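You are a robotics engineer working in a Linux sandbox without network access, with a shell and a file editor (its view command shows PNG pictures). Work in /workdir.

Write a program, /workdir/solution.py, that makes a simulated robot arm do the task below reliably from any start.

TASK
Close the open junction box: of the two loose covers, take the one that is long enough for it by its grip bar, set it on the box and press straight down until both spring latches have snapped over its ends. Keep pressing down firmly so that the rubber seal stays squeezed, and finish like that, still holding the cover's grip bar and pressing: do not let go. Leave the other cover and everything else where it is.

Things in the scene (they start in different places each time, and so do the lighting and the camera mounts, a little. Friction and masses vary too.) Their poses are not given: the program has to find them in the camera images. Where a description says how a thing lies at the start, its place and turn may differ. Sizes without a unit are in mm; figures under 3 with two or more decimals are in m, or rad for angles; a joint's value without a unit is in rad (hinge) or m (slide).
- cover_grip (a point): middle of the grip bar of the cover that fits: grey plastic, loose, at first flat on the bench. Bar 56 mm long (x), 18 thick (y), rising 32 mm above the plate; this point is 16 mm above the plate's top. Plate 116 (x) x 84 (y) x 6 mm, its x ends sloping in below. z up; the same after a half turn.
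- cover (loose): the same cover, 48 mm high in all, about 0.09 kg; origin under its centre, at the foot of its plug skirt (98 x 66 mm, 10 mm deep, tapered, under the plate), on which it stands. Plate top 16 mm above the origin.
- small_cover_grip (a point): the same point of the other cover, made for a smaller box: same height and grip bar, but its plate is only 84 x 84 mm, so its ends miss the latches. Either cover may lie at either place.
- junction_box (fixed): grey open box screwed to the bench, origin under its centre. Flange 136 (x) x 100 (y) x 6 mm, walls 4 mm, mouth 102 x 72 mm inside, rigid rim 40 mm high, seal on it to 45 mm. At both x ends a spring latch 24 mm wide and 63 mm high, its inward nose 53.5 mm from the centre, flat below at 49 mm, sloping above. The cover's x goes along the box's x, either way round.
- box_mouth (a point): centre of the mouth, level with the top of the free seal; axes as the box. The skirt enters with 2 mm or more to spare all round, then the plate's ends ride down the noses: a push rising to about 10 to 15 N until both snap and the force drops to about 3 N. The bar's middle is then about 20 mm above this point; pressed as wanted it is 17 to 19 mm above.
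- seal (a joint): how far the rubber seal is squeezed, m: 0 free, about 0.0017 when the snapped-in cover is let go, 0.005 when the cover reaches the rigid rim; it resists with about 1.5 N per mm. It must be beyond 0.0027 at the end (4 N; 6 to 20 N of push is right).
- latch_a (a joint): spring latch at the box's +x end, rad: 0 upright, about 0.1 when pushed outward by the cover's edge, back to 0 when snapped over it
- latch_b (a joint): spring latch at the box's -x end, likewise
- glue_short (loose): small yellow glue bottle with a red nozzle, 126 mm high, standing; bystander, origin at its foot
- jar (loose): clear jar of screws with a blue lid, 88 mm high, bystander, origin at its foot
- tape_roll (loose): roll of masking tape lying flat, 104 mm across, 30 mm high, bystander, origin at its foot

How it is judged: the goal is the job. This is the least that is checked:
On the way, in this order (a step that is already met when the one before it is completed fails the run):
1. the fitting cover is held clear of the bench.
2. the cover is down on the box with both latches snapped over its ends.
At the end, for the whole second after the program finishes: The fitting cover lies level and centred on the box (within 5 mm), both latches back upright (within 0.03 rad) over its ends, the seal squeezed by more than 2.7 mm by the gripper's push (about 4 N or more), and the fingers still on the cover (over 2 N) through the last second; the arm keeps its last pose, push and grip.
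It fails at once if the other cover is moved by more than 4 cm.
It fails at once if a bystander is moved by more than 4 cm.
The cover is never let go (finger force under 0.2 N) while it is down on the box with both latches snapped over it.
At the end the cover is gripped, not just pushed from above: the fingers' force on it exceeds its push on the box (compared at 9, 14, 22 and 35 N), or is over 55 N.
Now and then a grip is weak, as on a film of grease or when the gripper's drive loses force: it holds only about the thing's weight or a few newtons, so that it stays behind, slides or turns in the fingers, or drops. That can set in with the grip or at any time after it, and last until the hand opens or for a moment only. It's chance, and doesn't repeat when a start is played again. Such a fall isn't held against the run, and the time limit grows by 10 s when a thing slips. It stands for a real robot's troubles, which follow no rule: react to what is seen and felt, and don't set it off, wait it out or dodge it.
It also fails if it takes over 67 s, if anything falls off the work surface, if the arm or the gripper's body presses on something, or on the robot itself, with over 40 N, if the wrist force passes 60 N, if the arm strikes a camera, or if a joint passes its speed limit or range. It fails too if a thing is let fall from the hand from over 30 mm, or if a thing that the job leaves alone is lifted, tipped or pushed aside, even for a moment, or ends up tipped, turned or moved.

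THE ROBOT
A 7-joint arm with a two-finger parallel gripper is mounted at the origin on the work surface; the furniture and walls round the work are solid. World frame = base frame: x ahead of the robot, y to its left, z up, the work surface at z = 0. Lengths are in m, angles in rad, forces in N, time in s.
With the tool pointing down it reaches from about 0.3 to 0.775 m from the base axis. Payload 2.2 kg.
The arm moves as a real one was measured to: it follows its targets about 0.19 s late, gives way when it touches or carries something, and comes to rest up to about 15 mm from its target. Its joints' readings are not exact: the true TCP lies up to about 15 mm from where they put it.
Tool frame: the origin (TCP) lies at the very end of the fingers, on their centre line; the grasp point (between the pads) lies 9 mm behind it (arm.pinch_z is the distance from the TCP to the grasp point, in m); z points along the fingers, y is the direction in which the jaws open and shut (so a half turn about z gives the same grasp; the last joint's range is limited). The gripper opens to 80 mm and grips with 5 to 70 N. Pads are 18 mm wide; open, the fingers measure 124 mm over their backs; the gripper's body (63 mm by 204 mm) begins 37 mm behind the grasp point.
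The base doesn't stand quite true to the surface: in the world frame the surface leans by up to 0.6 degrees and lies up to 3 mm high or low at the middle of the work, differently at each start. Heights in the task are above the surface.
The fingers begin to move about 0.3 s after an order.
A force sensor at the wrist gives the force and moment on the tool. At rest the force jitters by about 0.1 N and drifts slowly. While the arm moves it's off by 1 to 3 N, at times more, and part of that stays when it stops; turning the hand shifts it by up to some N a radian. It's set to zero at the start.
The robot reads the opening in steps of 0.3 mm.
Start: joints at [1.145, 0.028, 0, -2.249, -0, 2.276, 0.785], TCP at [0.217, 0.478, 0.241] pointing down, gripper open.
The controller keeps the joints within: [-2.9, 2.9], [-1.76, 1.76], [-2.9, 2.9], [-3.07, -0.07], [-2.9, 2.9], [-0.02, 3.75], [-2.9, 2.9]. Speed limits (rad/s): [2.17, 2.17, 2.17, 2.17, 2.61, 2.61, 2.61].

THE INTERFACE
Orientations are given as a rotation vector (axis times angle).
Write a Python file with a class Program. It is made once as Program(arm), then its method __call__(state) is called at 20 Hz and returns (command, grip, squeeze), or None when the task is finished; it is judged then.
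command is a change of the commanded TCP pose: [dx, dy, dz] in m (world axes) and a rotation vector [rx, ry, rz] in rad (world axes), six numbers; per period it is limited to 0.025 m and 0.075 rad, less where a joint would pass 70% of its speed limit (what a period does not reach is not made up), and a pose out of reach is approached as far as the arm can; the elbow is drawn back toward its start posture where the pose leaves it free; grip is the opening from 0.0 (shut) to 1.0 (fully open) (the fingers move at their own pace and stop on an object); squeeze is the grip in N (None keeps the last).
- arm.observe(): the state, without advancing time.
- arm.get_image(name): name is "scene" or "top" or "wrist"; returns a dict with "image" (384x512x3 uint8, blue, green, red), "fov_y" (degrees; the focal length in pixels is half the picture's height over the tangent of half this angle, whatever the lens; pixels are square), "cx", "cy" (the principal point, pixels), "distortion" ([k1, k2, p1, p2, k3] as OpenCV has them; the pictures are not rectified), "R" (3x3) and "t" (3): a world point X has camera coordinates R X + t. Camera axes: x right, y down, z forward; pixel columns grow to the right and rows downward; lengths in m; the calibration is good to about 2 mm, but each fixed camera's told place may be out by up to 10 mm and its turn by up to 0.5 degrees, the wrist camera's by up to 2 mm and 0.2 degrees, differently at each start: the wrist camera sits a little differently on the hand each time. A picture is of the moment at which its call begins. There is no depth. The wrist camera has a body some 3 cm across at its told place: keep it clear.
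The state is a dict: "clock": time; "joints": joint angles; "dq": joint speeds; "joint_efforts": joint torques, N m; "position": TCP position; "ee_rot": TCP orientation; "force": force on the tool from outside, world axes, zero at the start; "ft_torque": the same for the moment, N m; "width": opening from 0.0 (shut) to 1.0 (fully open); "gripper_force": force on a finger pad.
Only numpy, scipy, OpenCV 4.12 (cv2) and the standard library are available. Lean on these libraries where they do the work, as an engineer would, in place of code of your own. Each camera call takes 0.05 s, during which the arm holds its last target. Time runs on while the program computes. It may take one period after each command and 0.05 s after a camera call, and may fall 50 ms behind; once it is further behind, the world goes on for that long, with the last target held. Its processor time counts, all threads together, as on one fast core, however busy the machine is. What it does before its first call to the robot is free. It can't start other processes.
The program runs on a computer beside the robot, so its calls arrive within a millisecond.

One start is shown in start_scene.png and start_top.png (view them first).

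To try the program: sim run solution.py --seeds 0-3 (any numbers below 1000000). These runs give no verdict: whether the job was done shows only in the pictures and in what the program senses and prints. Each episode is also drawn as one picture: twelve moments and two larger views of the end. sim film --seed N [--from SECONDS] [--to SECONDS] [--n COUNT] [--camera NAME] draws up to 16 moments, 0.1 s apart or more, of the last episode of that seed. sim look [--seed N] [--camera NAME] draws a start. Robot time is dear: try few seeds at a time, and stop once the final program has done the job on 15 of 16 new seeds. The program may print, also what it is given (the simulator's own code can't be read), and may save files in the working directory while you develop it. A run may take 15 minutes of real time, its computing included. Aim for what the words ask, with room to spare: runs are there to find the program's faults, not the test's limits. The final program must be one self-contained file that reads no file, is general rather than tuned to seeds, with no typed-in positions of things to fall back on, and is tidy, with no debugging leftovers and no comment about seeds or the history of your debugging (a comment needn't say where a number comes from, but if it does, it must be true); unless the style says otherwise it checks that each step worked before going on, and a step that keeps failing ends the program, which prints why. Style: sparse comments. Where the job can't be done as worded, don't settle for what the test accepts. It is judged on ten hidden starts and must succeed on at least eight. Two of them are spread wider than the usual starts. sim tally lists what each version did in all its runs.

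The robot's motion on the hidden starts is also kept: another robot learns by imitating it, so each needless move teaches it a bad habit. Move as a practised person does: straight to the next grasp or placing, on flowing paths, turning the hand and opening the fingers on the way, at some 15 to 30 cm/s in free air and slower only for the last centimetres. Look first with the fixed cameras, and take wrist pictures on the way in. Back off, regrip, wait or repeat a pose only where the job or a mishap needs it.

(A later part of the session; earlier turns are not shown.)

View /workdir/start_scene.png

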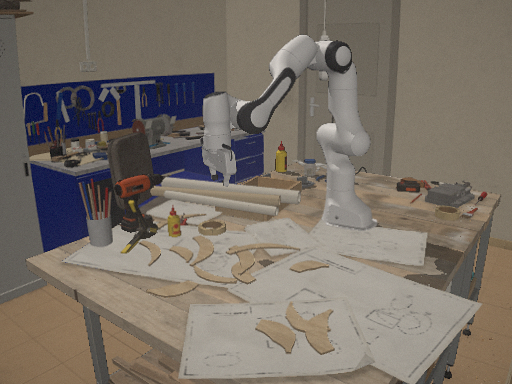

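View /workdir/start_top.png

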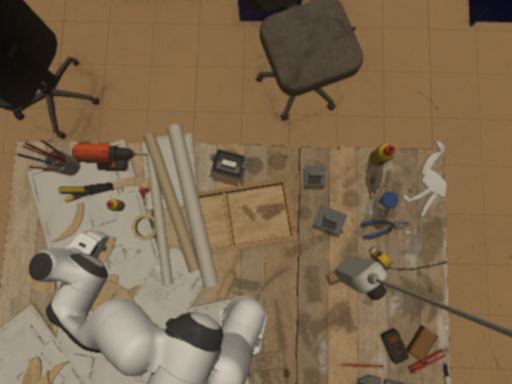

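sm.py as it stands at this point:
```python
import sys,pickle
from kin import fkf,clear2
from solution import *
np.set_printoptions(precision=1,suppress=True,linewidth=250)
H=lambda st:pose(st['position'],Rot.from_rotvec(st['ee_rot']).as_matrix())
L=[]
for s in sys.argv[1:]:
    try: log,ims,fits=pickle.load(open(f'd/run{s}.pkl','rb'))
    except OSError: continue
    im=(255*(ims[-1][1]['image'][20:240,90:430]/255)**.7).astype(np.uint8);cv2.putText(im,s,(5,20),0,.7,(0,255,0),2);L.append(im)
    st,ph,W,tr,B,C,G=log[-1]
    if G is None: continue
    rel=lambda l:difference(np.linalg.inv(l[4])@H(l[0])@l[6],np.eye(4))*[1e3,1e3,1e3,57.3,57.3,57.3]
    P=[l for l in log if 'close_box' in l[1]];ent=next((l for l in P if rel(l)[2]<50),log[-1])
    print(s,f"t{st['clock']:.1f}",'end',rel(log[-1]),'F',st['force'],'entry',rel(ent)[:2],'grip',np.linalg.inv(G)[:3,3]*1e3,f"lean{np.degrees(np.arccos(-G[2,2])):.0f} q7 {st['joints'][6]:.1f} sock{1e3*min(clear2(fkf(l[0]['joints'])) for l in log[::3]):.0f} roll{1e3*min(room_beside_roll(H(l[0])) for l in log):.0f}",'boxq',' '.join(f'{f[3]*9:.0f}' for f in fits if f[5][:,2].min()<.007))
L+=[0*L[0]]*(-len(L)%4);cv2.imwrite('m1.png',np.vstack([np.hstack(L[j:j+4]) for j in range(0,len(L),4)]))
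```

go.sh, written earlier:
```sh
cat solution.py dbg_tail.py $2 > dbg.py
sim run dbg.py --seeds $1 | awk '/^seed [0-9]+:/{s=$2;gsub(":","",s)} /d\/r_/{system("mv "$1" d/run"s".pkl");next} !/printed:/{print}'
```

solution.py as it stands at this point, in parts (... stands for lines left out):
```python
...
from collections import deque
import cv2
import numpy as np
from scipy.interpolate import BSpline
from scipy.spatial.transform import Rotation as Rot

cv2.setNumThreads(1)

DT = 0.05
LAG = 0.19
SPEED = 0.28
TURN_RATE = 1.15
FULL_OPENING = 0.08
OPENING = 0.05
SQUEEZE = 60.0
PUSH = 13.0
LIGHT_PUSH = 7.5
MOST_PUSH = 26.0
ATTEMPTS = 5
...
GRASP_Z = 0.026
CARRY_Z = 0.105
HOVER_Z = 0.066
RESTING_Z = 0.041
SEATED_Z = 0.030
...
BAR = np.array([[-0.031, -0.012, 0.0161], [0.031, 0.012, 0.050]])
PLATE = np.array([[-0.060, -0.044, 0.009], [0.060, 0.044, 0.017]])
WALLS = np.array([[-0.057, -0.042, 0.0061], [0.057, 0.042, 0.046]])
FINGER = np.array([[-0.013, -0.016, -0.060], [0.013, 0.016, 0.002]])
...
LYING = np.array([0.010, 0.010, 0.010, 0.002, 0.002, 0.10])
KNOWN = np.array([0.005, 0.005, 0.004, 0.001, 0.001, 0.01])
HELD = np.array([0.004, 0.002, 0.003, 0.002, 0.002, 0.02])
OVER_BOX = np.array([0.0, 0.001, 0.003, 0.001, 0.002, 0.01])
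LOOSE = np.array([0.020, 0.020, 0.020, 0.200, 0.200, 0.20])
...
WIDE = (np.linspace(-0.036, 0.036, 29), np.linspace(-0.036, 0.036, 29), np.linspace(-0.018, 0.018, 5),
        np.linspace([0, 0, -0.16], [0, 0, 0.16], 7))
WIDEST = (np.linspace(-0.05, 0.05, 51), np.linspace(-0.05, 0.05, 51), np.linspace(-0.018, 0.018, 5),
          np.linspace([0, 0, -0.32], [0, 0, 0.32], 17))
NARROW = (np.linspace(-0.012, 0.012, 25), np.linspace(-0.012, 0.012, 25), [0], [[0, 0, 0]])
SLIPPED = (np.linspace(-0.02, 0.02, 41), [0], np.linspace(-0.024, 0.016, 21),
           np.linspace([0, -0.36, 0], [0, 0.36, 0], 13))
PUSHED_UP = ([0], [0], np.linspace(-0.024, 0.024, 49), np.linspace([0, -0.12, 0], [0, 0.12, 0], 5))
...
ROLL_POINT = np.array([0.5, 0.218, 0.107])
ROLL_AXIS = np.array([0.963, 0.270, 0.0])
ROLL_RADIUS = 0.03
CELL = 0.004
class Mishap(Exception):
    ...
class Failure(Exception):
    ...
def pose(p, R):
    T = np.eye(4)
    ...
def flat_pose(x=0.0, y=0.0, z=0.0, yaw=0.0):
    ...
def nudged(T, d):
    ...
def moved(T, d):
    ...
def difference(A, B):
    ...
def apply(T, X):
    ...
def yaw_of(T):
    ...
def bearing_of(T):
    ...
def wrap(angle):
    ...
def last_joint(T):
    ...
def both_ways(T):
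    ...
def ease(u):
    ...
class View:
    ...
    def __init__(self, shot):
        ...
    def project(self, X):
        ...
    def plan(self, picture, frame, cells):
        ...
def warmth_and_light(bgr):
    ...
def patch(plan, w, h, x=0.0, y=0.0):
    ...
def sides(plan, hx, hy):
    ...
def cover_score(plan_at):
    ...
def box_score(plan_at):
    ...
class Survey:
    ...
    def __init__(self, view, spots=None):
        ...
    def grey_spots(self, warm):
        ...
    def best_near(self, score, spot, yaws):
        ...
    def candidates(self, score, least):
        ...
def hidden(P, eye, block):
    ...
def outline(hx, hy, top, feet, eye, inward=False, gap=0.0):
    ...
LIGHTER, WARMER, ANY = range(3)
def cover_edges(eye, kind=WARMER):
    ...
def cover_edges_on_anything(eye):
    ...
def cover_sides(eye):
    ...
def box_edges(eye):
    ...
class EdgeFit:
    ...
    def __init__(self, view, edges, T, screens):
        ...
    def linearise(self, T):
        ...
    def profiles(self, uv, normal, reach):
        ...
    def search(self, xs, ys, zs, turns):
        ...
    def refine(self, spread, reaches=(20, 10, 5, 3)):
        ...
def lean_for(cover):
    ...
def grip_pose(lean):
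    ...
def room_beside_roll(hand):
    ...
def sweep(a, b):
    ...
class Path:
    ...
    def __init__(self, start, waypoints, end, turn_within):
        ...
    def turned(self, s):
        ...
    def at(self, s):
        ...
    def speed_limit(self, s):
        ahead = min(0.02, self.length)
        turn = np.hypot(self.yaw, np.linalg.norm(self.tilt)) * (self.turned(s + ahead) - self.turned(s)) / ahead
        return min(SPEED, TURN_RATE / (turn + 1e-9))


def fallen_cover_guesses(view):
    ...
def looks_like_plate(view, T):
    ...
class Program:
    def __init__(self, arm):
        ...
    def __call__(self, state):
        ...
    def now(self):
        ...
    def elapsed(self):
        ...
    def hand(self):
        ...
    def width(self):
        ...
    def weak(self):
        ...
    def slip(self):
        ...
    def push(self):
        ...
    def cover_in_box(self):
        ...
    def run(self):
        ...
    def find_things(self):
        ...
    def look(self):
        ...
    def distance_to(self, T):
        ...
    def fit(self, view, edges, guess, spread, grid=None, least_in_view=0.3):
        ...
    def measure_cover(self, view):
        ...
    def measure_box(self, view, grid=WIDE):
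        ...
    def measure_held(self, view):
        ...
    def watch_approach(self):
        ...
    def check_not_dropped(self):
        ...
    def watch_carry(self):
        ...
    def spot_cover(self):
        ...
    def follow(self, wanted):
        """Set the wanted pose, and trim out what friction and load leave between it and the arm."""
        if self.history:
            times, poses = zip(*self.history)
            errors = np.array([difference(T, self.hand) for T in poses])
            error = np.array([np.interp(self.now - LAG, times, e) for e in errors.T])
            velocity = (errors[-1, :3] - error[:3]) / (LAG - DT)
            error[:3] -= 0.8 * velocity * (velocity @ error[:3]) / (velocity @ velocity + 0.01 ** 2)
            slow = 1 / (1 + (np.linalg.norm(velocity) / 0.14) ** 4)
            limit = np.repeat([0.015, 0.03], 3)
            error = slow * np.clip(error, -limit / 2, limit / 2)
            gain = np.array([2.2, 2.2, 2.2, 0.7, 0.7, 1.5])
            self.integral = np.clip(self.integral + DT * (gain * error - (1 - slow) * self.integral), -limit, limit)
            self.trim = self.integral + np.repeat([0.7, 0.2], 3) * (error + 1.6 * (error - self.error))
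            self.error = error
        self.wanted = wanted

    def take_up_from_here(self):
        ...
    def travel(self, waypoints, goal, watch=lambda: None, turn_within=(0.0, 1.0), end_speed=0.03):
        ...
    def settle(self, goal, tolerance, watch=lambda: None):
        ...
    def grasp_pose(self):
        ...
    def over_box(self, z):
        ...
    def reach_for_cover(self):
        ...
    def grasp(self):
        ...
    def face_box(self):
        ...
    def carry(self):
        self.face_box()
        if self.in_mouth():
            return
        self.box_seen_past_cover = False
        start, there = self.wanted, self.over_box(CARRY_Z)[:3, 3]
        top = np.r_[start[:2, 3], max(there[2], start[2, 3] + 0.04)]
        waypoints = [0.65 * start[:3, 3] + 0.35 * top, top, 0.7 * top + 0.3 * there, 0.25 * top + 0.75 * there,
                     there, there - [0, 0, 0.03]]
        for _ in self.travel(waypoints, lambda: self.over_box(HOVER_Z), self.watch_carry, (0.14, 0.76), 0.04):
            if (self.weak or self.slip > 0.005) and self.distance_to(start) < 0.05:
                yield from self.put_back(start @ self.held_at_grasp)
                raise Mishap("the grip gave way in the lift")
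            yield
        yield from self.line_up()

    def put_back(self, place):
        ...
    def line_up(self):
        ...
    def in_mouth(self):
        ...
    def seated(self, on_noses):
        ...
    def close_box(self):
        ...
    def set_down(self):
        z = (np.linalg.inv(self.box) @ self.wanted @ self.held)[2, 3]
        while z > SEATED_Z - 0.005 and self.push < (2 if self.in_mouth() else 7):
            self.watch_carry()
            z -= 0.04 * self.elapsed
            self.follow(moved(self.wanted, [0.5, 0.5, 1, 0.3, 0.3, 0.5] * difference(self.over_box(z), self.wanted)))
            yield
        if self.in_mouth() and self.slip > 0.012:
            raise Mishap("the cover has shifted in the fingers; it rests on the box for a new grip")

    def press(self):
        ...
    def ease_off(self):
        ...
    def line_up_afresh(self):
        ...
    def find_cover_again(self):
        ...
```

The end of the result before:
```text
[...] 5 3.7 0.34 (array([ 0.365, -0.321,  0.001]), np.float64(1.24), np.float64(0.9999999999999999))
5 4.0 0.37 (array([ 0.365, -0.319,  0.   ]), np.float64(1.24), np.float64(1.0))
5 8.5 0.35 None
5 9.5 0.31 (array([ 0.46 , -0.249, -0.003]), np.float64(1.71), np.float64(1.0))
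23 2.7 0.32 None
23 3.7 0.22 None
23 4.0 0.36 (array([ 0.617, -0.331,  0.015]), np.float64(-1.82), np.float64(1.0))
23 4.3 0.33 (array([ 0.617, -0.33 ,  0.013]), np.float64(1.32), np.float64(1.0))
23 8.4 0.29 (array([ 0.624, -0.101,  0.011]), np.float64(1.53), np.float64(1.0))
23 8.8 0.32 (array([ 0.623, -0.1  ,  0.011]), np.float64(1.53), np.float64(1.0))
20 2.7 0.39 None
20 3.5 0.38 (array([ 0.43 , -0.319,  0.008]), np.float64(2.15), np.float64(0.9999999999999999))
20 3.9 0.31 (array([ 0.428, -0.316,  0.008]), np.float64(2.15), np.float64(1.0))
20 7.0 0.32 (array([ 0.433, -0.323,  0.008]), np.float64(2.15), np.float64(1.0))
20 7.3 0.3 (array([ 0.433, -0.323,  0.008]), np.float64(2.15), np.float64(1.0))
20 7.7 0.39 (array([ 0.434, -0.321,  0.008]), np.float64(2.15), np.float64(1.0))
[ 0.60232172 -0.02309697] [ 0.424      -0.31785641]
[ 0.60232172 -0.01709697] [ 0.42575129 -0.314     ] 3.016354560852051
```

```bash
cd /workdir; python3 - <<'E'
s=open('solution.py').read()
def rep(a,b):
    global s
    assert s.count(a)==1,a
    s=s.replace(a,b)
rep('''        self.face_box()
        if self.in_mouth():
            return
''','''        if self.in_mouth():
            self.box = max(both_ways(self.box), key=lambda T: T[:3, 0] @ self.cover[:3, 0])
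            return
        self.face_box()
''')
rep("if self.in_mouth() and self.slip > 0.012:","if self.slip > 0.012 and self.in_mouth() and self.cover_in_box[2, 3] > SEATED_Z + 0.008:")
open('solution.py','w').write(s)
E
. ./inj.sh; inj 5 carry 1.0 drop; inj 24 carry 1.9 drop; inj 6 close_box/press 1.1 weak; python3 sm.py 5 24 6
```

View /workdir/m1.png

```text
== 5 carry 1.0 drop
seed 5: ran (19.35 s, 0.45 s of it while the program computed)
  peaks (forces smoothed over 0.04 s; joint_speed as a share of its limit): {'wrist_N': 14.47, 'joint_speed': 0.67}
    At 7.1 s: the cover slipped out of the fingers.
    The cover is latched and pressed with 14 N, gripped with 60 N.
    0.0 reach_for_cover/travel | 4.6 grasp | 5.3 carry | 7.1 find_cover_again/travel | 8.3 find_cover_again/settle | 8.5 reach_for_cover/travel | 10.2 reach_for_cover/settle | 11.4 grasp | 12.2 carry | 14.4 carry/line_up/settle | 15.6 close_box/set_down | 16.4 close_box/press | 18.1 
== 24 carry 1.9 drop
seed 24: ran (15.61 s, 0.56 s of it while the program computed)
  peaks (forces smoothed over 0.04 s; joint_speed as a share of its limit): {'wrist_N': 15.34, 'joint_speed': 0.24}
    At 8.0 s: the cover slipped out of the fingers.
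    The cover is latched and pressed with 13 N, gripped with 60 N.
    0.0 reach_for_cover/travel | 4.7 grasp | 5.4 carry | 7.9 close_box/set_down | 8.0 find_cover_again/travel | 8.8 reach_for_cover/travel | 10.3 grasp | 11.1 carry | 12.1 close_box/set_down | 13.0 close_box/press | 14.3 
== 6 close_box/press 1.1 weak
seed 6: ran (11.76 s, 0.21 s of it while the program computed)
  peaks (forces smoothed over 0.04 s; joint_speed as a share of its limit): {'wrist_N': 17.6, 'joint_speed': 0.29}
    The cover is latched and pressed with 8 N, gripped with 5 N.
    0.0 reach_for_cover/travel | 4.6 grasp | 5.4 carry | 7.8 close_box/set_down | 8.6 close_box/press | 10.5 
5 t18.1 end [ 1.3  1.  32.8  1.6  0.7 -1.5] F [-1.5  1.3 13.2] entry [-2.3 -1.1] grip [-2.5  0.1 28.7] lean1 q7 -0.6 sock23 roll133 boxq 8 7 9 9 9 9 9 9 9 9 9
24 t14.3 end [-1.1  0.2 32.   0.7  0.1 -0.2] F [-3.3 -0.1 13.3] entry [0.4 2.4] grip [ 5.1 -1.6 27.3] lean11 q7 -0.5 sock71 roll39 boxq 8 9 9 7 9 9 9 8 8 9 9
6 t10.5 end [-0.2  0.1 31.3  1.2 -0.1 -0.1] F [-0.6  0.8  7.9] entry [-1.  -0.5] grip [-1.4  1.2 23.2] lean8 q7 -0.6 sock38 roll136 boxq 9 8 9 9 9 9
```

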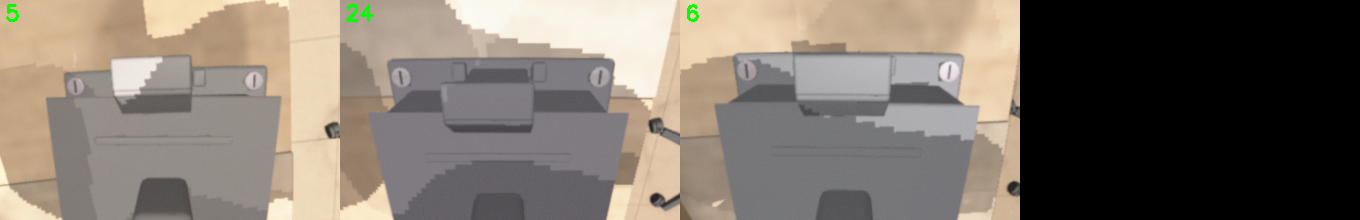

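```bash
cd /workdir; python3 - <<'E'
import pickle
from solution import *
np.set_printoptions(precision=2,suppress=True,linewidth=200)
log=pickle.load(open('d/run5.pkl','rb'))[0]
for l in log[::2]:
    if 8.4<l[0]['clock']<10.6: print(round(l[0]['clock'],2),l[0]['dq'],l[2][:3,3],round(yaw_of(l[2]),2),l[3][5].round(3))
E
python3 an.py 24 f 8.5 13 | grep -v 'q0\.[0-5]'
```

View /workdir/m0.png

```text
8.47 [-0.09 -0.1  -0.   -0.05  0.04 -0.04 -0.13] [ 0.4  -0.27  0.19] 1.47 0.003
8.9 [-0.   -0.    0.01 -0.    0.   -0.   -0.  ] [ 0.41 -0.26  0.19] 1.49 0.001
9.05 [-0.01 -0.    0.02 -0.02  0.05 -0.   -0.05] [ 0.42 -0.26  0.17] 1.53 0.006
9.15 [-0.02  0.09  0.08 -0.08  0.28  0.3  -0.44] [ 0.42 -0.25  0.15] 1.6 0.006
9.25 [-0.02  0.22  0.14 -0.15  0.49  0.65 -0.73] [ 0.43 -0.25  0.13] 1.7 0.005
9.4 [-0.05  0.36  0.18 -0.12  0.69  0.6  -0.95] [ 0.44 -0.25  0.1 ] 1.81 0.005
9.5 [-0.18  0.4   0.32 -0.05  1.13  0.58 -1.47] [ 0.44 -0.25  0.09] 1.86 0.006
9.65 [-0.39  0.44  0.48  0.02  0.99  0.44 -1.34] [ 0.45 -0.24  0.07] 1.87 0.011
9.75 [-0.34  0.42  0.4   0.1   0.66  0.33 -0.88] [ 0.45 -0.24  0.06] 1.87 0.01
9.85 [-0.22  0.47  0.28  0.2   0.29  0.25 -0.37] [ 0.45 -0.24  0.05] 1.87 0.012
10.0 [-0.1   0.39  0.2   0.2   0.1   0.19 -0.09] [ 0.46 -0.24  0.04] 1.87 0.014
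10.1 [-0.08  0.28  0.16  0.14  0.06  0.16 -0.06] [ 0.46 -0.24  0.04] 1.87 0.016
10.2 [-0.13  0.22  0.16  0.09  0.02  0.14 -0.07] [ 0.46 -0.24  0.03] 1.87 0.018
10.3 [-0.14  0.18  0.14  0.07  0.    0.1  -0.05] [ 0.46 -0.24  0.03] 1.87 0.021
10.4 [-0.11  0.14  0.11  0.08 -0.    0.07 -0.03] [ 0.46 -0.24  0.03] 1.87 0.023
10.5 [-0.05  0.12  0.08  0.09 -0.    0.05 -0.  ] [ 0.46 -0.24  0.03] 1.87 0.025
8.78 held q0.76 v0.92 [ 20.6  -3.4 129.2] [0.4 2.5 0.7]
8.78 held q0.77 v0.84 [  6.5 -48.8  63.9] [ -40.7   -5.5 -176.4]
8.78 held q0.79 v0.84 [  6.9 -48.8  64.4] [ -40.4   -5.9 -176.4]
9.86 held q0.71 v0.81 [-4.8  2.6 79.5] [ 0.5 -0.  -0.4]
11.06 cov  q0.62 v0.45                                          [615.2  80.2  48. ] 90.0
11.06 cov  q1.00 v0.42                                          [614.9  80.2  46.2] 90.4
11.31 cov  q1.00 v0.43                                          [615.1  80.2  46.2] 90.5
11.31 cov  q1.00 v0.10                                          [615.4  76.2   6.2] 90.8
11.56 cov  q1.00 v0.43                                          [615.6  78.5  51.4] 90.9
11.56 cov  q1.00 v0.11                                          [615.7  76.2   6.4] 90.9
11.81 cov  q0.81 v0.42                                          [623.2  83.   97.8] 91.5
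11.81 cov  q1.00 v0.12                                          [615.8  74.2   6.5] 90.8
12.06 cov  q0.78 v0.42                                          [615.1  76.7  91.2] 91.2
12.06 cov  q1.00 v0.41                                          [615.   77.1  88. ] 91.2
12.06 box  q0.90 v0.24                                          [615.8  74.6   6.7] 90.7
12.31 cov  q1.00 v0.41                                          [613.2  71.1  66.4] 90.8
12.31 box  q0.93 v0.26                                          [615.2  75.5   7. ] 90.7
12.56 cov  q1.00 v0.42                                          [615.6  80.8  61.7] 90.8
12.56 cov  q1.00 v0.12                                          [615.9  75.3   6.6] 90.7
12.81 cov  q1.00 v0.42                                          [613.6  72.1  51.5] 90.5
12.81 box  q1.00 v0.18                                          [615.7  75.9   6.3] 90.7
```

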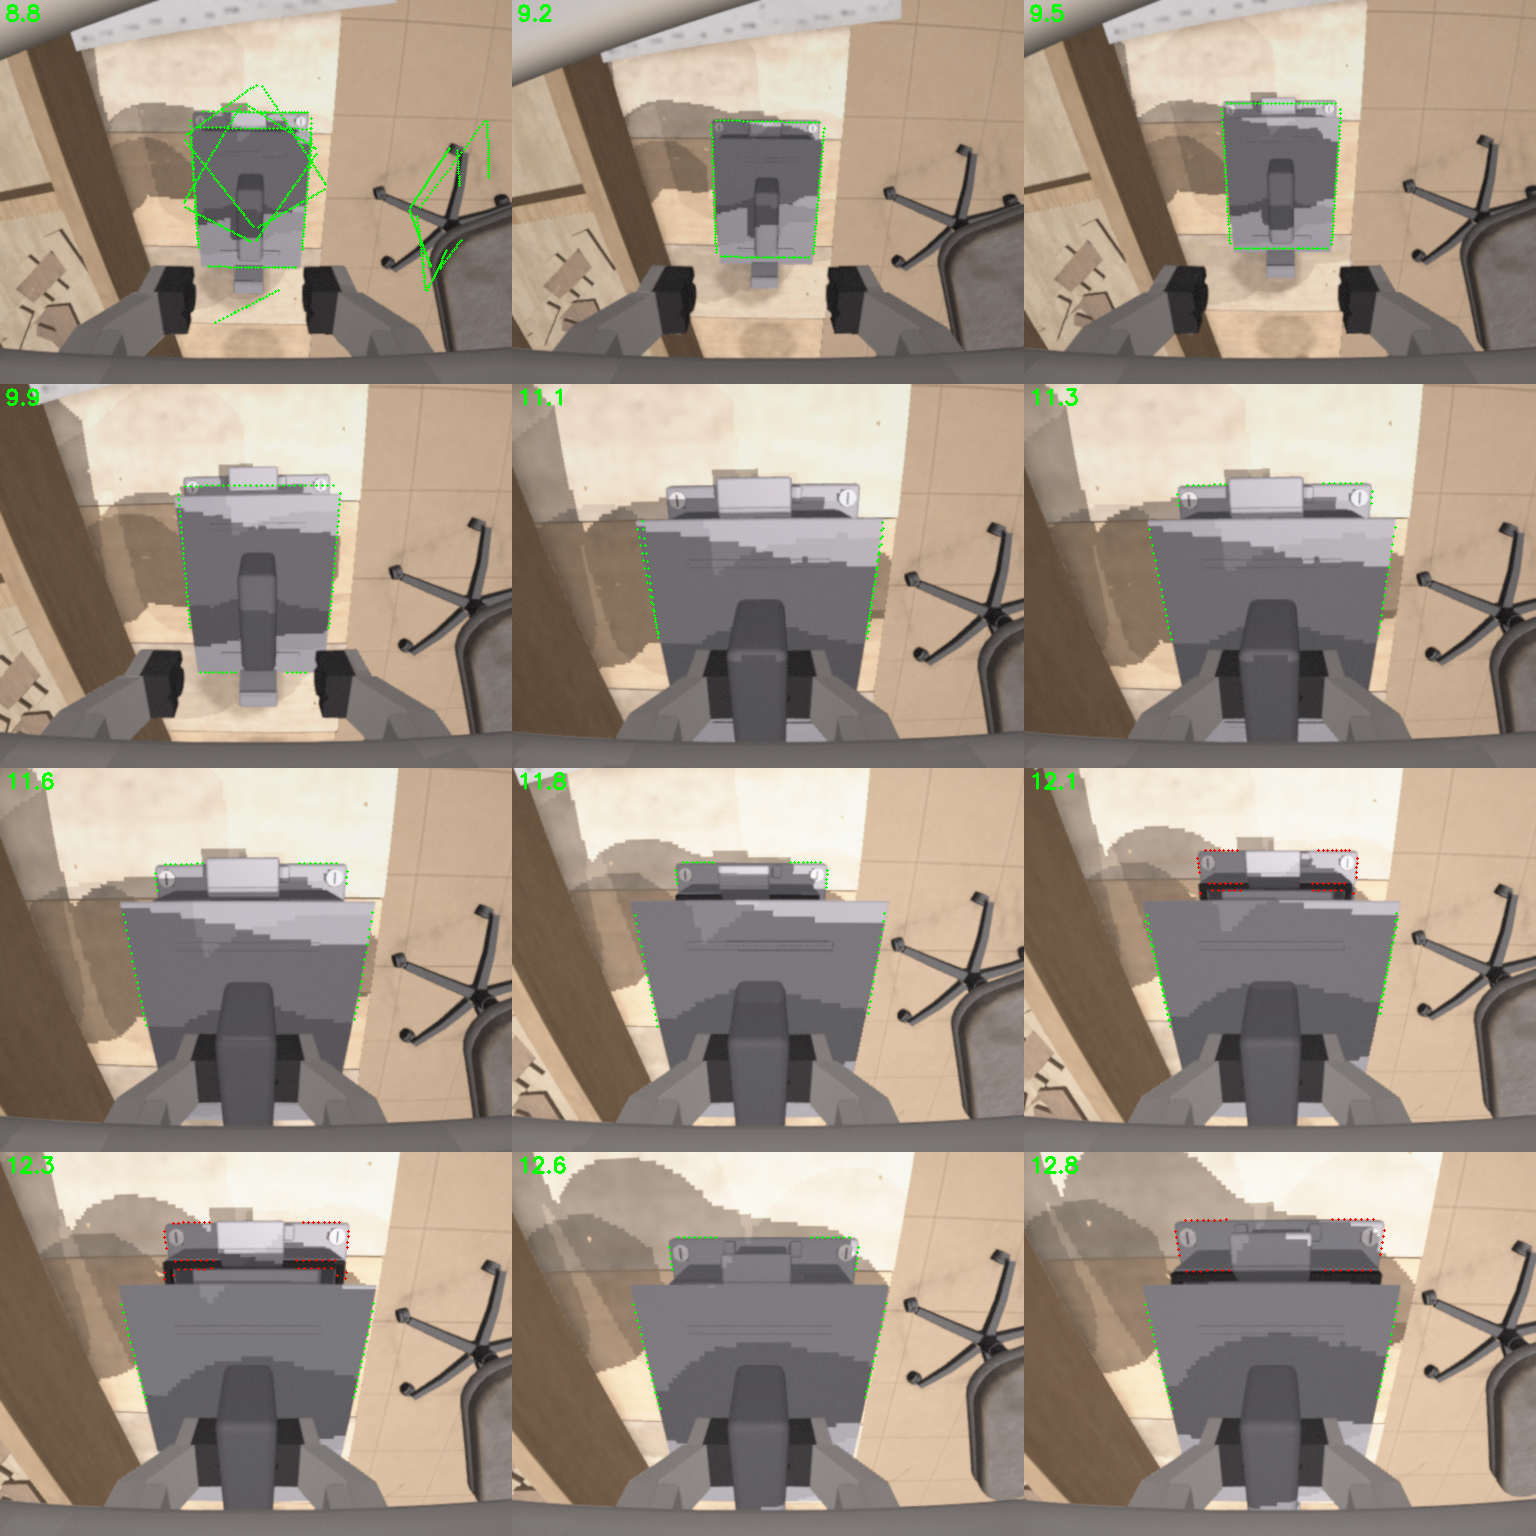

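```bash
cd /workdir; python3 - <<'E'
s=open('solution.py').read()
def rep(a,b):
    global s
    assert s.count(a)==1,a
    s=s.replace(a,b)
rep("TURN_RATE = 1.15","TURN_RATE = 1.05")
rep("/ 0.068)\n","/ 0.063)\n")
rep("        turn = np.hypot(self.yaw, np.linalg.norm(self.tilt)) * (self.turned(s + ahead) - self.turned(s)) / ahead\n",
"        # With the wrist nearly straight, tilting the hand costs far more joint speed than turning it.\n        angle = abs(self.yaw) + 2.5 * np.linalg.norm(self.tilt)\n        turn = angle * (self.turned(s + ahead) - self.turned(s)) / ahead\n")
rep('''            limit = np.repeat([0.015, 0.03], 3)
            error = slow * np.clip(error, -limit / 2, limit / 2)
''','''            most_error, limit = np.repeat([0.0075, 0.02], 3), np.repeat([0.02, 0.08], 3)
            error = slow * np.clip(error, -most_error, most_error)
''')
open('solution.py','w').write(s)
E
sh go.sh 8 | grep -v drawn; sh go.sh 22 | grep -v drawn; python3 sm.py 8 22; python3 -m pyflakes solution.py; awk 'length>120{print FNR}' solution.py; sed -n '1,65p;/^class Program/,$p' solution.py
```

```text
seed 8: ran (13.34 s, 0.14 s of it while the program computed)
  peaks (forces smoothed over 0.04 s; joint_speed as a share of its limit): {'wrist_N': 11.7, 'joint_speed': 0.49}
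    The cover is latched and pressed with 10 N, gripped with 60 N.
    0.0 reach_for_cover/travel | 4.7 grasp | 5.4 carry | 9.8 close_box/set_down | 10.7 close_box/press | 12.0 
1 run
seed 22: ran (11.87 s, 0.12 s of it while the program computed)
  peaks (forces smoothed over 0.04 s; joint_speed as a share of its limit): {'wrist_N': 16.87, 'joint_speed': 0.34}
    The cover is latched and pressed with 13 N, gripped with 60 N.
    0.0 reach_for_cover/travel | 4.7 grasp | 5.4 carry | 8.3 close_box/set_down | 9.1 close_box/press | 10.6 
1 run
8 t12.0 end [ 1.2 -0.8 30.9 -0.9 -0.   0.2] F [ 0.9  1.8 10.4] entry [-0.2  2.7] grip [-1.  -1.1 24.9] lean18 q7 2.0 sock22 roll83 boxq 8 5 6 8 7 8 9
22 t10.6 end [ 0.1  0.6 32.8  1.   0.3 -0.3] F [-1.7  0.4 12.6] entry [-0.3  0.2] grip [-3.4 -0.  26.4] lean20 q7 -0.4 sock11 roll46 boxq 8 1 9 9 9 9
800
"""Close the junction box: pick up the long cover, snap it in and keep pressing."""
from collections import deque

import cv2
import numpy as np
from scipy.interpolate import BSpline
from scipy.spatial.transform import Rotation as Rot

cv2.setNumThreads(1)

DT = 0.05
LAG = 0.19
SPEED = 0.28
TURN_RATE = 1.05
FULL_OPENING = 0.08
OPENING = 0.05
SQUEEZE = 60.0
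PUSH = 13.0
LIGHT_PUSH = 7.5
MOST_PUSH = 26.0
ATTEMPTS = 5

# Heights: of the TCP over the cover's origin, then of the cover's origin over the box's.
GRASP_Z = 0.026
CARRY_Z = 0.105
HOVER_Z = 0.066
RESTING_Z = 0.041
SEATED_Z = 0.030

# Blocks that hide edges from the camera, each as two corners in its own frame.
BAR = np.array([[-0.031, -0.012, 0.0161], [0.031, 0.012, 0.050]])
PLATE = np.array([[-0.060, -0.044, 0.009], [0.060, 0.044, 0.017]])
WALLS = np.array([[-0.057, -0.042, 0.0061], [0.057, 0.042, 0.046]])
FINGER = np.array([[-0.013, -0.016, -0.060], [0.013, 0.016, 0.002]])

# How far a guessed pose may be off: x, y, z and the turns about them.
LYING = np.array([0.010, 0.010, 0.010, 0.002, 0.002, 0.10])
KNOWN = np.array([0.005, 0.005, 0.004, 0.001, 0.001, 0.01])
HELD = np.array([0.004, 0.002, 0.003, 0.002, 0.002, 0.02])
OVER_BOX = np.array([0.0, 0.001, 0.003, 0.001, 0.002, 0.01])
LOOSE = np.array([0.020, 0.020, 0.020, 0.200, 0.200, 0.20])

# Grids to search round a guess: shifts in x, y and z, and turns.
WIDE = (np.linspace(-0.036, 0.036, 29), np.linspace(-0.036, 0.036, 29), np.linspace(-0.018, 0.018, 5),
        np.linspace([0, 0, -0.16], [0, 0, 0.16], 7))
WIDEST = (np.linspace(-0.05, 0.05, 51), np.linspace(-0.05, 0.05, 51), np.linspace(-0.018, 0.018, 5),
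          np.linspace([0, 0, -0.32], [0, 0, 0.32], 17))
NARROW = (np.linspace(-0.012, 0.012, 25), np.linspace(-0.012, 0.012, 25), [0], [[0, 0, 0]])
SLIPPED = (np.linspace(-0.02, 0.02, 41), [0], np.linspace(-0.024, 0.016, 21),
           np.linspace([0, -0.36, 0], [0, 0.36, 0], 13))
PUSHED_UP = ([0], [0], np.linspace(-0.024, 0.024, 49), np.linspace([0, -0.12, 0], [0, 0.12, 0], 5))

# Axis of the outermost paper roll, a fixture of the bench that the hand must keep off.
ROLL_POINT = np.array([0.5, 0.218, 0.107])
ROLL_AXIS = np.array([0.963, 0.270, 0.0])
ROLL_RADIUS = 0.03

CELL = 0.004


class Mishap(Exception):
    """A step failed in a way that another attempt may mend."""


class Failure(Exception):
class Program:
    def __init__(self, arm):
        self.arm = arm
        self.steps = self.run()
        self.state = None
        self.wanted = self.commanded = None
        self.trim, self.integral, self.error = np.zeros((3, 6))
        self.history = deque(maxlen=7)
        self.forces = deque(maxlen=6)
        self.free_force = np.zeros(3)
        self.opening = OPENING
        self.last_look = -np.inf
        self.box = self.cover = None
        self.box_seen = self.box_seen_past_cover = self.cover_seen = False
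        self.held = self.held_at_grasp = None  # the cover's pose in the hand's frame
        self.lean = 0.0

    def __call__(self, state):
        self.state = state
        self.forces.append(state["force"])
        if self.wanted is None:
            self.wanted = self.commanded = self.hand
        try:
            next(self.steps)
        except StopIteration:
            return None
        except Failure as failure:
            print(f"Stopped: {failure}.")
            return None
        self.history.append((self.now, self.wanted))
        step = difference(moved(self.wanted, self.trim), self.commanded)
        step /= max(1, np.linalg.norm(step[:3]) / 0.022, np.linalg.norm(step[3:]) / 0.063)
        self.commanded = moved(self.commanded, step)
        return step, self.opening / FULL_OPENING, SQUEEZE

    @property
    def now(self):
        return self.state["clock"]

    @property
    def elapsed(self):
        """Time since the last command, which a picture lengthens."""
        return np.clip(self.now - self.history[-1][0], DT, 2 * DT) if self.history else DT

    @property
    def hand(self):
        return pose(self.state["position"], Rot.from_rotvec(self.state["ee_rot"]).as_matrix())

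    @property
    def width(self):
        return self.state["width"] * FULL_OPENING

    @property
    def weak(self):
        return self.state["gripper_force"] < 0.5 * SQUEEZE

    @property
    def slip(self):
        """How far the cover has moved in the fingers, a turn counting by the way its ends have gone."""
        return np.linalg.norm(difference(self.held, self.held_at_grasp) * np.repeat([1, 0.058], 3))

    @property
    def push(self):
        return self.state["force"][2] - self.free_force[2]

    @property
    def cover_in_box(self):
        return np.linalg.inv(self.box) @ self.hand @ self.held

    def run(self):
        self.find_things()
        for attempt in range(ATTEMPTS):
            try:
                if attempt:
                    yield from self.find_cover_again()
                yield from self.reach_for_cover()
                yield from self.grasp()
                yield from self.carry()
                yield from self.close_box()
                return
            except Mishap as mishap:
                print(f"At {self.now:.1f} s: {mishap}.")
        raise Failure(f"the cover is not on after {ATTEMPTS} attempts")

    # Seeing

    def find_things(self):
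        everywhere = [(x, y) for x in np.arange(0.1, 0.8, 0.05) for y in np.arange(-0.7, 0.7, 0.05)
                      if 0.28 < np.hypot(x, y) < 0.82]
        for spots in (None, everywhere):
            survey = Survey(View(self.arm.get_image("top")), spots)
            boxes = survey.candidates(box_score, 0.4 if spots else 0.55)
            covers = survey.candidates(cover_score, 0.1 if spots else 0.22)
            if boxes and covers:
                self.box, self.cover = boxes[0], covers[0]
                return
        raise Failure("the top camera does not show the box and the long cover")

    def look(self):
        self.state = self.arm.observe()
        self.last_look = self.now
        return View(self.arm.get_image("wrist"))

    def distance_to(self, T):
        return np.linalg.norm(self.state["position"][:2] - T[:2, 3])

    def fit(self, view, edges, guess, spread, grid=None, least_in_view=0.3):
        """Pose of a model near a guess, and the quality of the fit from 0 to 1."""
        screens = [(self.hand @ flat_pose(y=side * (self.width / 2 + 0.013)), FINGER) for side in (1, -1)]
        if edges is box_edges and self.held is not None:
            screens.append((self.hand @ self.held, PLATE))
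        fit = EdgeFit(view, edges, guess, screens)
        if grid and fit.in_view >= least_in_view:
            fit = EdgeFit(view, edges, fit.search(*grid), screens)
        if fit.in_view < least_in_view:
            return guess, 0.0
        return fit.refine(spread, (10, 7, 5, 3)) if grid else fit.refine(spread)

    def measure_cover(self, view):
        on_bench = self.cover[2, 2] > 0.999 and self.cover[2, 3] < 0.025
        edges = cover_edges if on_bench else cover_edges_on_anything
        grid, least_in_view = (None, 0.6) if self.cover_seen else (WIDE, 0.8)
        T, quality = self.fit(view, edges, self.cover, LYING, grid, least_in_view)
        if quality > 0.65:
            self.cover, self.cover_seen = T, True

    def measure_box(self, view, grid=WIDE):
        holding = self.held is not None
        if self.box_seen:
            T, quality = self.fit(view, box_edges, self.box, KNOWN, NARROW, 0.07)
        else:
            T, quality = self.fit(view, box_edges, self.box, LYING, grid, 0.25 if holding else 0.7)
        if quality > 0.62:
            self.box, self.box_seen, self.box_seen_past_cover = flat_pose(*T[:3, 3], yaw_of(T)), True, holding

    def measure_held(self, view):
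        over_box = self.distance_to(self.box) < 0.17
        edges, spread, grid = (cover_sides, OVER_BOX, PUSHED_UP) if over_box else (cover_edges, HELD, SLIPPED)
        guess = self.hand @ self.held
        T, quality = self.fit(view, edges, guess, spread)
        if quality < 0.8:
            T, quality = self.fit(view, edges, guess, spread * [1, 1, 1, 1, 20, 1], grid)
        if quality >= 0.8:
            self.cover, self.held = T, np.linalg.inv(self.hand) @ T

    def watch_approach(self):
        if np.linalg.norm(self.state["force"]) > 14:
            raise Mishap("the hand met something on its way to the cover")
        height = self.wanted[2, 3] - self.grasp_pose()[2, 3]
        if height < 0.04 and not self.cover_seen:
            raise Mishap("the wrist camera does not show the long cover where it was expected")
        if self.now - self.last_look < 0.3 or height < 0.01:
            return
        if self.distance_to(self.cover) < 0.11:
            self.measure_cover(self.look())
        elif not self.box_seen and abs(apply(np.linalg.inv(self.hand), self.box[:3, 3])[0] - 0.06) < 0.08:
            self.measure_box(self.look())

    def check_not_dropped(self):
        if self.width < 0.012:
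            raise Mishap("the cover slipped out of the fingers")

    def watch_carry(self):
        self.check_not_dropped()
        distance = self.distance_to(self.box)
        if self.now - self.last_look > (0.22 if distance < 0.04 else 0.4) and not 0.04 <= distance < 0.08:
            view = self.look()
            self.measure_held(view)
            if distance < 0.04:
                self.measure_box(view)

    def spot_cover(self):
        """Look for the cover, lying anyhow, in a wrist picture."""
        view = self.look()
        steps = np.linspace(-0.15, 0.15, 7)
        survey = Survey(view, [self.state["position"][:2] + [x, y] for x in steps for y in steps])
        guesses = survey.candidates(cover_score, 0.0) + [self.box @ flat_pose(z=RESTING_Z)]
        fits = [self.fit(view, cover_edges_on_anything, T, LOOSE, WIDE, 0.8) for T in guesses]
        fits += [self.fit(view, cover_edges_on_anything, T, LOOSE, None, 0.8) for T in fallen_cover_guesses(view)]
        fits = [(T, quality) for T, quality in fits if quality > 0.7 and looks_like_plate(view, T)]
        if fits:
            T = max(fits, key=lambda f: f[1])[0]
            self.cover, self.cover_seen = flat_pose(*T[:3, 3], yaw_of(T)) if T[2, 2] > 0.997 else T, True

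    # Moving

    def follow(self, wanted):
        """Set the wanted pose, and trim out what friction and load leave between it and the arm."""
        if self.history:
            times, poses = zip(*self.history)
            errors = np.array([difference(T, self.hand) for T in poses])
            error = np.array([np.interp(self.now - LAG, times, e) for e in errors.T])
            velocity = (errors[-1, :3] - error[:3]) / (LAG - DT)
            error[:3] -= 0.8 * velocity * (velocity @ error[:3]) / (velocity @ velocity + 0.01 ** 2)
            slow = 1 / (1 + (np.linalg.norm(velocity) / 0.14) ** 4)
            most_error, limit = np.repeat([0.0075, 0.02], 3), np.repeat([0.02, 0.08], 3)
            error = slow * np.clip(error, -most_error, most_error)
            gain = np.array([2.2, 2.2, 2.2, 0.7, 0.7, 1.5])
            self.integral = np.clip(self.integral + DT * (gain * error - (1 - slow) * self.integral), -limit, limit)
            self.trim = self.integral + np.repeat([0.7, 0.2], 3) * (error + 1.6 * (error - self.error))
            self.error = error
        self.wanted = wanted

    def take_up_from_here(self):
        self.wanted = self.hand
        self.trim, self.integral, self.error = np.zeros((3, 6))
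        self.history.clear()

    def travel(self, waypoints, goal, watch=lambda: None, turn_within=(0.0, 1.0), end_speed=0.03):
        """Flow past the waypoints to goal(), which may shift as watch() learns more."""
        planned = goal()
        path = Path(self.wanted, waypoints, planned, turn_within)
        s, speed, shift = 0.0, 0.0, np.zeros(6)
        while s < path.length:
            watch()
            speed = min(speed + 0.7 * DT, path.speed_limit(s), end_speed + 2.2 * (path.length - s))
            s = min(s + min(speed * self.elapsed, 0.02), path.length)
            if path.length - s < 0.25:
                shift += 0.3 * (difference(goal(), planned) - shift)
            self.follow(moved(path.at(s), shift))
            yield

    def settle(self, goal, tolerance, watch=lambda: None):
        deadline = self.now + 1.2
        while (np.abs(difference(goal(), self.hand)) > tolerance).any() and self.now < deadline:
            watch()
            self.follow(moved(self.wanted, 0.5 * difference(goal(), self.wanted)))
            yield

    # The job

    def grasp_pose(self):
        return self.cover @ grip_pose(self.lean)

    def over_box(self, z):
        """Hand pose for the cover at a height over the box, a little outward as the arm drifts inward going down."""
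        outward = 0.0015 * self.box[:2, 3] / np.hypot(*self.box[:2, 3])
        return flat_pose(*outward) @ self.box @ flat_pose(z=z) @ np.linalg.inv(self.held)

    def reach_for_cover(self):
        if np.linalg.norm(difference(self.grasp_pose(), self.hand)[:3]) < 0.035:
            yield from self.travel([], self.grasp_pose)
        else:
            self.cover = min(both_ways(self.cover), key=lambda T: abs(last_joint(T) + 1.15))
            self.lean = lean_for(self.cover)
            above = apply(self.grasp_pose(), [[0, 0, -0.124], [0, 0, -0.034]])
            above[0, 2] = min(above[0, 2], self.wanted[2, 3])
            waypoints = sweep(self.wanted[:3, 3], above[0]) if self.distance_to(self.cover) > 0.3 else []
            yield from self.travel([*waypoints, *above], self.grasp_pose, self.watch_approach, (0.0, 0.72))
        yield from self.settle(self.grasp_pose, [0.004, 0.004, 0.011, 0.035, 0.035, 0.035])

    def grasp(self):
        self.opening = 0.0
        deadline = self.now + 2.0
        widths = deque(maxlen=2)
        while (len(widths) < 2 or np.ptp(widths) > 0.0004 or self.width > 0.024) and self.now < deadline:
            if self.width > 0.024:
                self.follow(self.grasp_pose())
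            yield
            widths.append(self.width)
        if not 0.014 < self.width < 0.022:
            raise Mishap("the fingers did not close on the bar")
        self.held = np.linalg.inv(self.hand) @ self.cover
        self.held[1, 3] -= apply(self.held, [0, 0, GRASP_Z])[1]
        self.measure_held(self.look())
        self.held_at_grasp = self.held
        if self.weak:
            raise Mishap("the grip is weak")

    def face_box(self):
        """Choose which way round the cover goes on: the lesser turn, unless that puts the hand against the roll."""
        near, far = sorted(both_ways(self.box), key=lambda T: abs(last_joint(T) + 0.7))
        room = [room_beside_roll(T @ flat_pose(z=SEATED_Z) @ np.linalg.inv(self.held)) for T in (near, far)]
        turn_round = room[0] < min(0.012, room[1] - 0.005) and 0 < last_joint(far) - 1.1 * self.lean < 2.8
        self.box = far if turn_round else near

    def carry(self):
        if self.in_mouth():
            self.box = max(both_ways(self.box), key=lambda T: T[:3, 0] @ self.cover[:3, 0])
            return
        self.face_box()
        self.box_seen_past_cover = False
        start, there = self.wanted, self.over_box(CARRY_Z)[:3, 3]
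        top = np.r_[start[:2, 3], max(there[2], start[2, 3] + 0.04)]
        waypoints = [0.65 * start[:3, 3] + 0.35 * top, top, 0.7 * top + 0.3 * there, 0.25 * top + 0.75 * there,
                     there, there - [0, 0, 0.03]]
        for _ in self.travel(waypoints, lambda: self.over_box(HOVER_Z), self.watch_carry, (0.14, 0.76), 0.04):
            if (self.weak or self.slip > 0.005) and self.distance_to(start) < 0.05:
                yield from self.put_back(start @ self.held_at_grasp)
                raise Mishap("the grip gave way in the lift")
            yield
        yield from self.line_up()

    def put_back(self, place):
        goal = place @ np.linalg.inv(self.held)
        self.take_up_from_here()
        yield from self.travel([np.r_[goal[:2, 3], self.wanted[2, 3]]], lambda: goal, self.check_not_dropped)
        yield from self.settle(lambda: goal, [0.01, 0.01, 0.004, 0.1, 0.1, 0.1], self.check_not_dropped)

    def line_up(self):
        tolerance = [0.0045, 0.0045, 0.02, 0.03, 0.03, 0.02]
        yield from self.settle(lambda: self.over_box(HOVER_Z), tolerance, self.watch_carry)
        self.free_force = np.mean(self.forces, axis=0)

    def in_mouth(self):
        T = self.cover_in_box
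        return T[2, 3] < RESTING_Z + 0.009 and np.hypot(*T[:2, 3]) < 0.007 and abs(T[0, 0]) * T[2, 2] > np.cos(0.1)

    def seated(self, on_noses):
        """Whether the cover is level and down past the noses, given its height when it met them."""
        T = self.cover_in_box
        low = T[2, 3] < np.clip(on_noses - 0.007, SEATED_Z + 0.001, SEATED_Z + 0.007)
        return low and self.in_mouth() and T[2, 2] > np.cos(0.05)

    def close_box(self):
        for attempt in range(3):
            if attempt:
                print(f"At {self.now:.1f} s: the cover is not in; looking at the box afresh.")
                yield from self.line_up_afresh()
            if self.box_seen_past_cover:
                yield from self.set_down()
                if self.in_mouth() and (yield from self.press()):
                    return
        raise Failure("the cover does not snap into the box")

    def set_down(self):
        z = (np.linalg.inv(self.box) @ self.wanted @ self.held)[2, 3]
        while z > SEATED_Z - 0.005 and self.push < (2 if self.in_mouth() else 7):
            self.watch_carry()
            z -= 0.04 * self.elapsed
            self.follow(moved(self.wanted, [0.5, 0.5, 1, 0.3, 0.3, 0.5] * difference(self.over_box(z), self.wanted)))
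            yield
        if self.slip > 0.012 and self.in_mouth() and self.cover_in_box[2, 3] > SEATED_Z + 0.008:
            raise Mishap("the cover has shifted in the fingers; it rests on the box for a new grip")

    def press(self):
        """Push until the latches have snapped and the force is steady; False if they do not snap."""
        # The joints give under load, so a straight push needs its target drawn inward and pitched as well as lowered.
        c, s = np.cos(bearing_of(self.box)), np.sin(bearing_of(self.box))
        per_newton = np.array([-0.55 * c, -0.55 * s, -1, -2.0 * s, 2.0 * c, 0]) / 700
        base, load, steady, latched = self.trim.copy(), 0.0, 0, False
        on_noses, deadline = self.cover_in_box[2, 3], self.now + 5.0
        while steady < 6:
            self.check_not_dropped()
            if self.now - self.last_look > 0.3 or self.seated(on_noses) != latched:
                self.measure_held(self.look())
            latched = self.seated(on_noses) or (latched and self.weak)
            if self.push < 4 and load < 4:
                on_noses = self.cover_in_box[2, 3]
            if self.weak and not latched:
                yield from self.ease_off()
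                if self.cover_in_box[2, 3] > max(on_noses - 0.005, SEATED_Z + 0.005):
                    raise Mishap("the grip is weak; the cover rests on the box for a new one")
                base, load, latched = np.zeros(6), 0.0, True
            if self.now > deadline:
                if latched:
                    raise Failure("the cover is latched, but the push does not steady")
                return False
            target = MOST_PUSH if not latched else LIGHT_PUSH if self.weak else PUSH
            load = min(load + DT * np.clip(4 * (target - self.push), -25, 18), 1.4 * MOST_PUSH)
            sideways = (self.state["force"] - self.free_force)[:2]
            base[:2] += 0.002 * DT * (sideways - np.clip(sideways, -1, 1))
            self.trim = base + load * per_newton
            steady = steady + 1 if latched and abs(self.push - target) < 0.2 * target else 0
            yield
        print(f"The cover is latched and pressed with {self.push:.0f} N, gripped with {self.state['gripper_force']:.0f} N.")
        return True

    def ease_off(self):
        self.take_up_from_here()
        deadline = self.now + 0.6
        while self.push > 3 and self.now < deadline:
            yield
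        self.measure_held(self.look())

    def line_up_afresh(self):
        """Lift the cover until the camera sees into the box again, and bring it back."""
        self.take_up_from_here()
        aside = self.box @ flat_pose(x=0.1 * self.lean - 0.035, z=0.125) @ np.linalg.inv(self.held)
        above = np.r_[self.wanted[:2, 3], aside[2, 3]]
        for _ in self.travel([above, above], lambda: aside, self.check_not_dropped, (0.4, 1.0)):
            if self.push < -7:
                # The latches hold the cover down, which tells its true height in the box.
                self.box[2, 3] += self.cover_in_box[2, 3] - SEATED_Z - 0.003
                self.take_up_from_here()
                return
            yield
        self.box_seen = self.box_seen_past_cover = False
        view = self.look()
        T, quality = self.fit(view, cover_edges_on_anything, self.hand @ self.held, HELD * [1, 1, 1, 1, 20, 1], SLIPPED)
        if quality > 0.65:
            self.held = np.linalg.inv(self.hand) @ T
        self.measure_box(view, WIDEST)
        yield from self.travel([self.over_box(CARRY_Z)[:3, 3]], lambda: self.over_box(HOVER_Z), self.watch_carry)
        yield from self.line_up()

    def find_cover_again(self):
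        """Open the hand and find the cover: still between the fingers, or wherever it fell."""
        self.take_up_from_here()
        in_fingers = self.held is not None and self.width > 0.012
        on_box = in_fingers and self.in_mouth()
        if in_fingers:
            self.cover = self.hand @ self.held
        if on_box:
            self.cover = self.box @ flat_pose(0, *self.cover_in_box[1:3, 3])
        self.held, self.cover_seen, self.opening = None, False, OPENING
        deadline = self.now + 1.5
        while 0.012 < self.width < OPENING - 0.012 and self.now < deadline:
            yield
        if in_fingers:
            edges, spread = (cover_sides, LYING * [0, 1, 1, 1, 1, 1]) if on_box else (cover_edges, LYING)
            T, quality = self.fit(self.look(), edges, flat_pose(*self.cover[:3, 3], yaw_of(self.cover)), spread)
            if quality > 0.6:
                self.cover, self.cover_seen = T, True
                return
        last = flat_pose(*self.cover[:2, 3], self.box[2, 3], yaw_of(self.hand))
        for ahead, height in ((0.02, 0.16), (-0.08, 0.19), (0.1, 0.19)):
            place = last @ flat_pose(x=ahead)
            lookout = place @ grip_pose(lean_for(place)) @ flat_pose(z=-height)
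            above = np.r_[self.wanted[:2, 3], max(self.wanted[2, 3], 0.13)]
            yield from self.travel([above], lambda: lookout, end_speed=0.08)
            yield from self.settle(lambda: lookout, 0.02)
            self.spot_cover()
            if self.cover_seen:
                return
        from_top = Survey(View(self.arm.get_image("top"))).candidates(cover_score, 0.2)
        if not from_top:
            raise Failure("the cover is not to be seen lying where it can be taken by its bar")
        self.cover = from_top[0]
```

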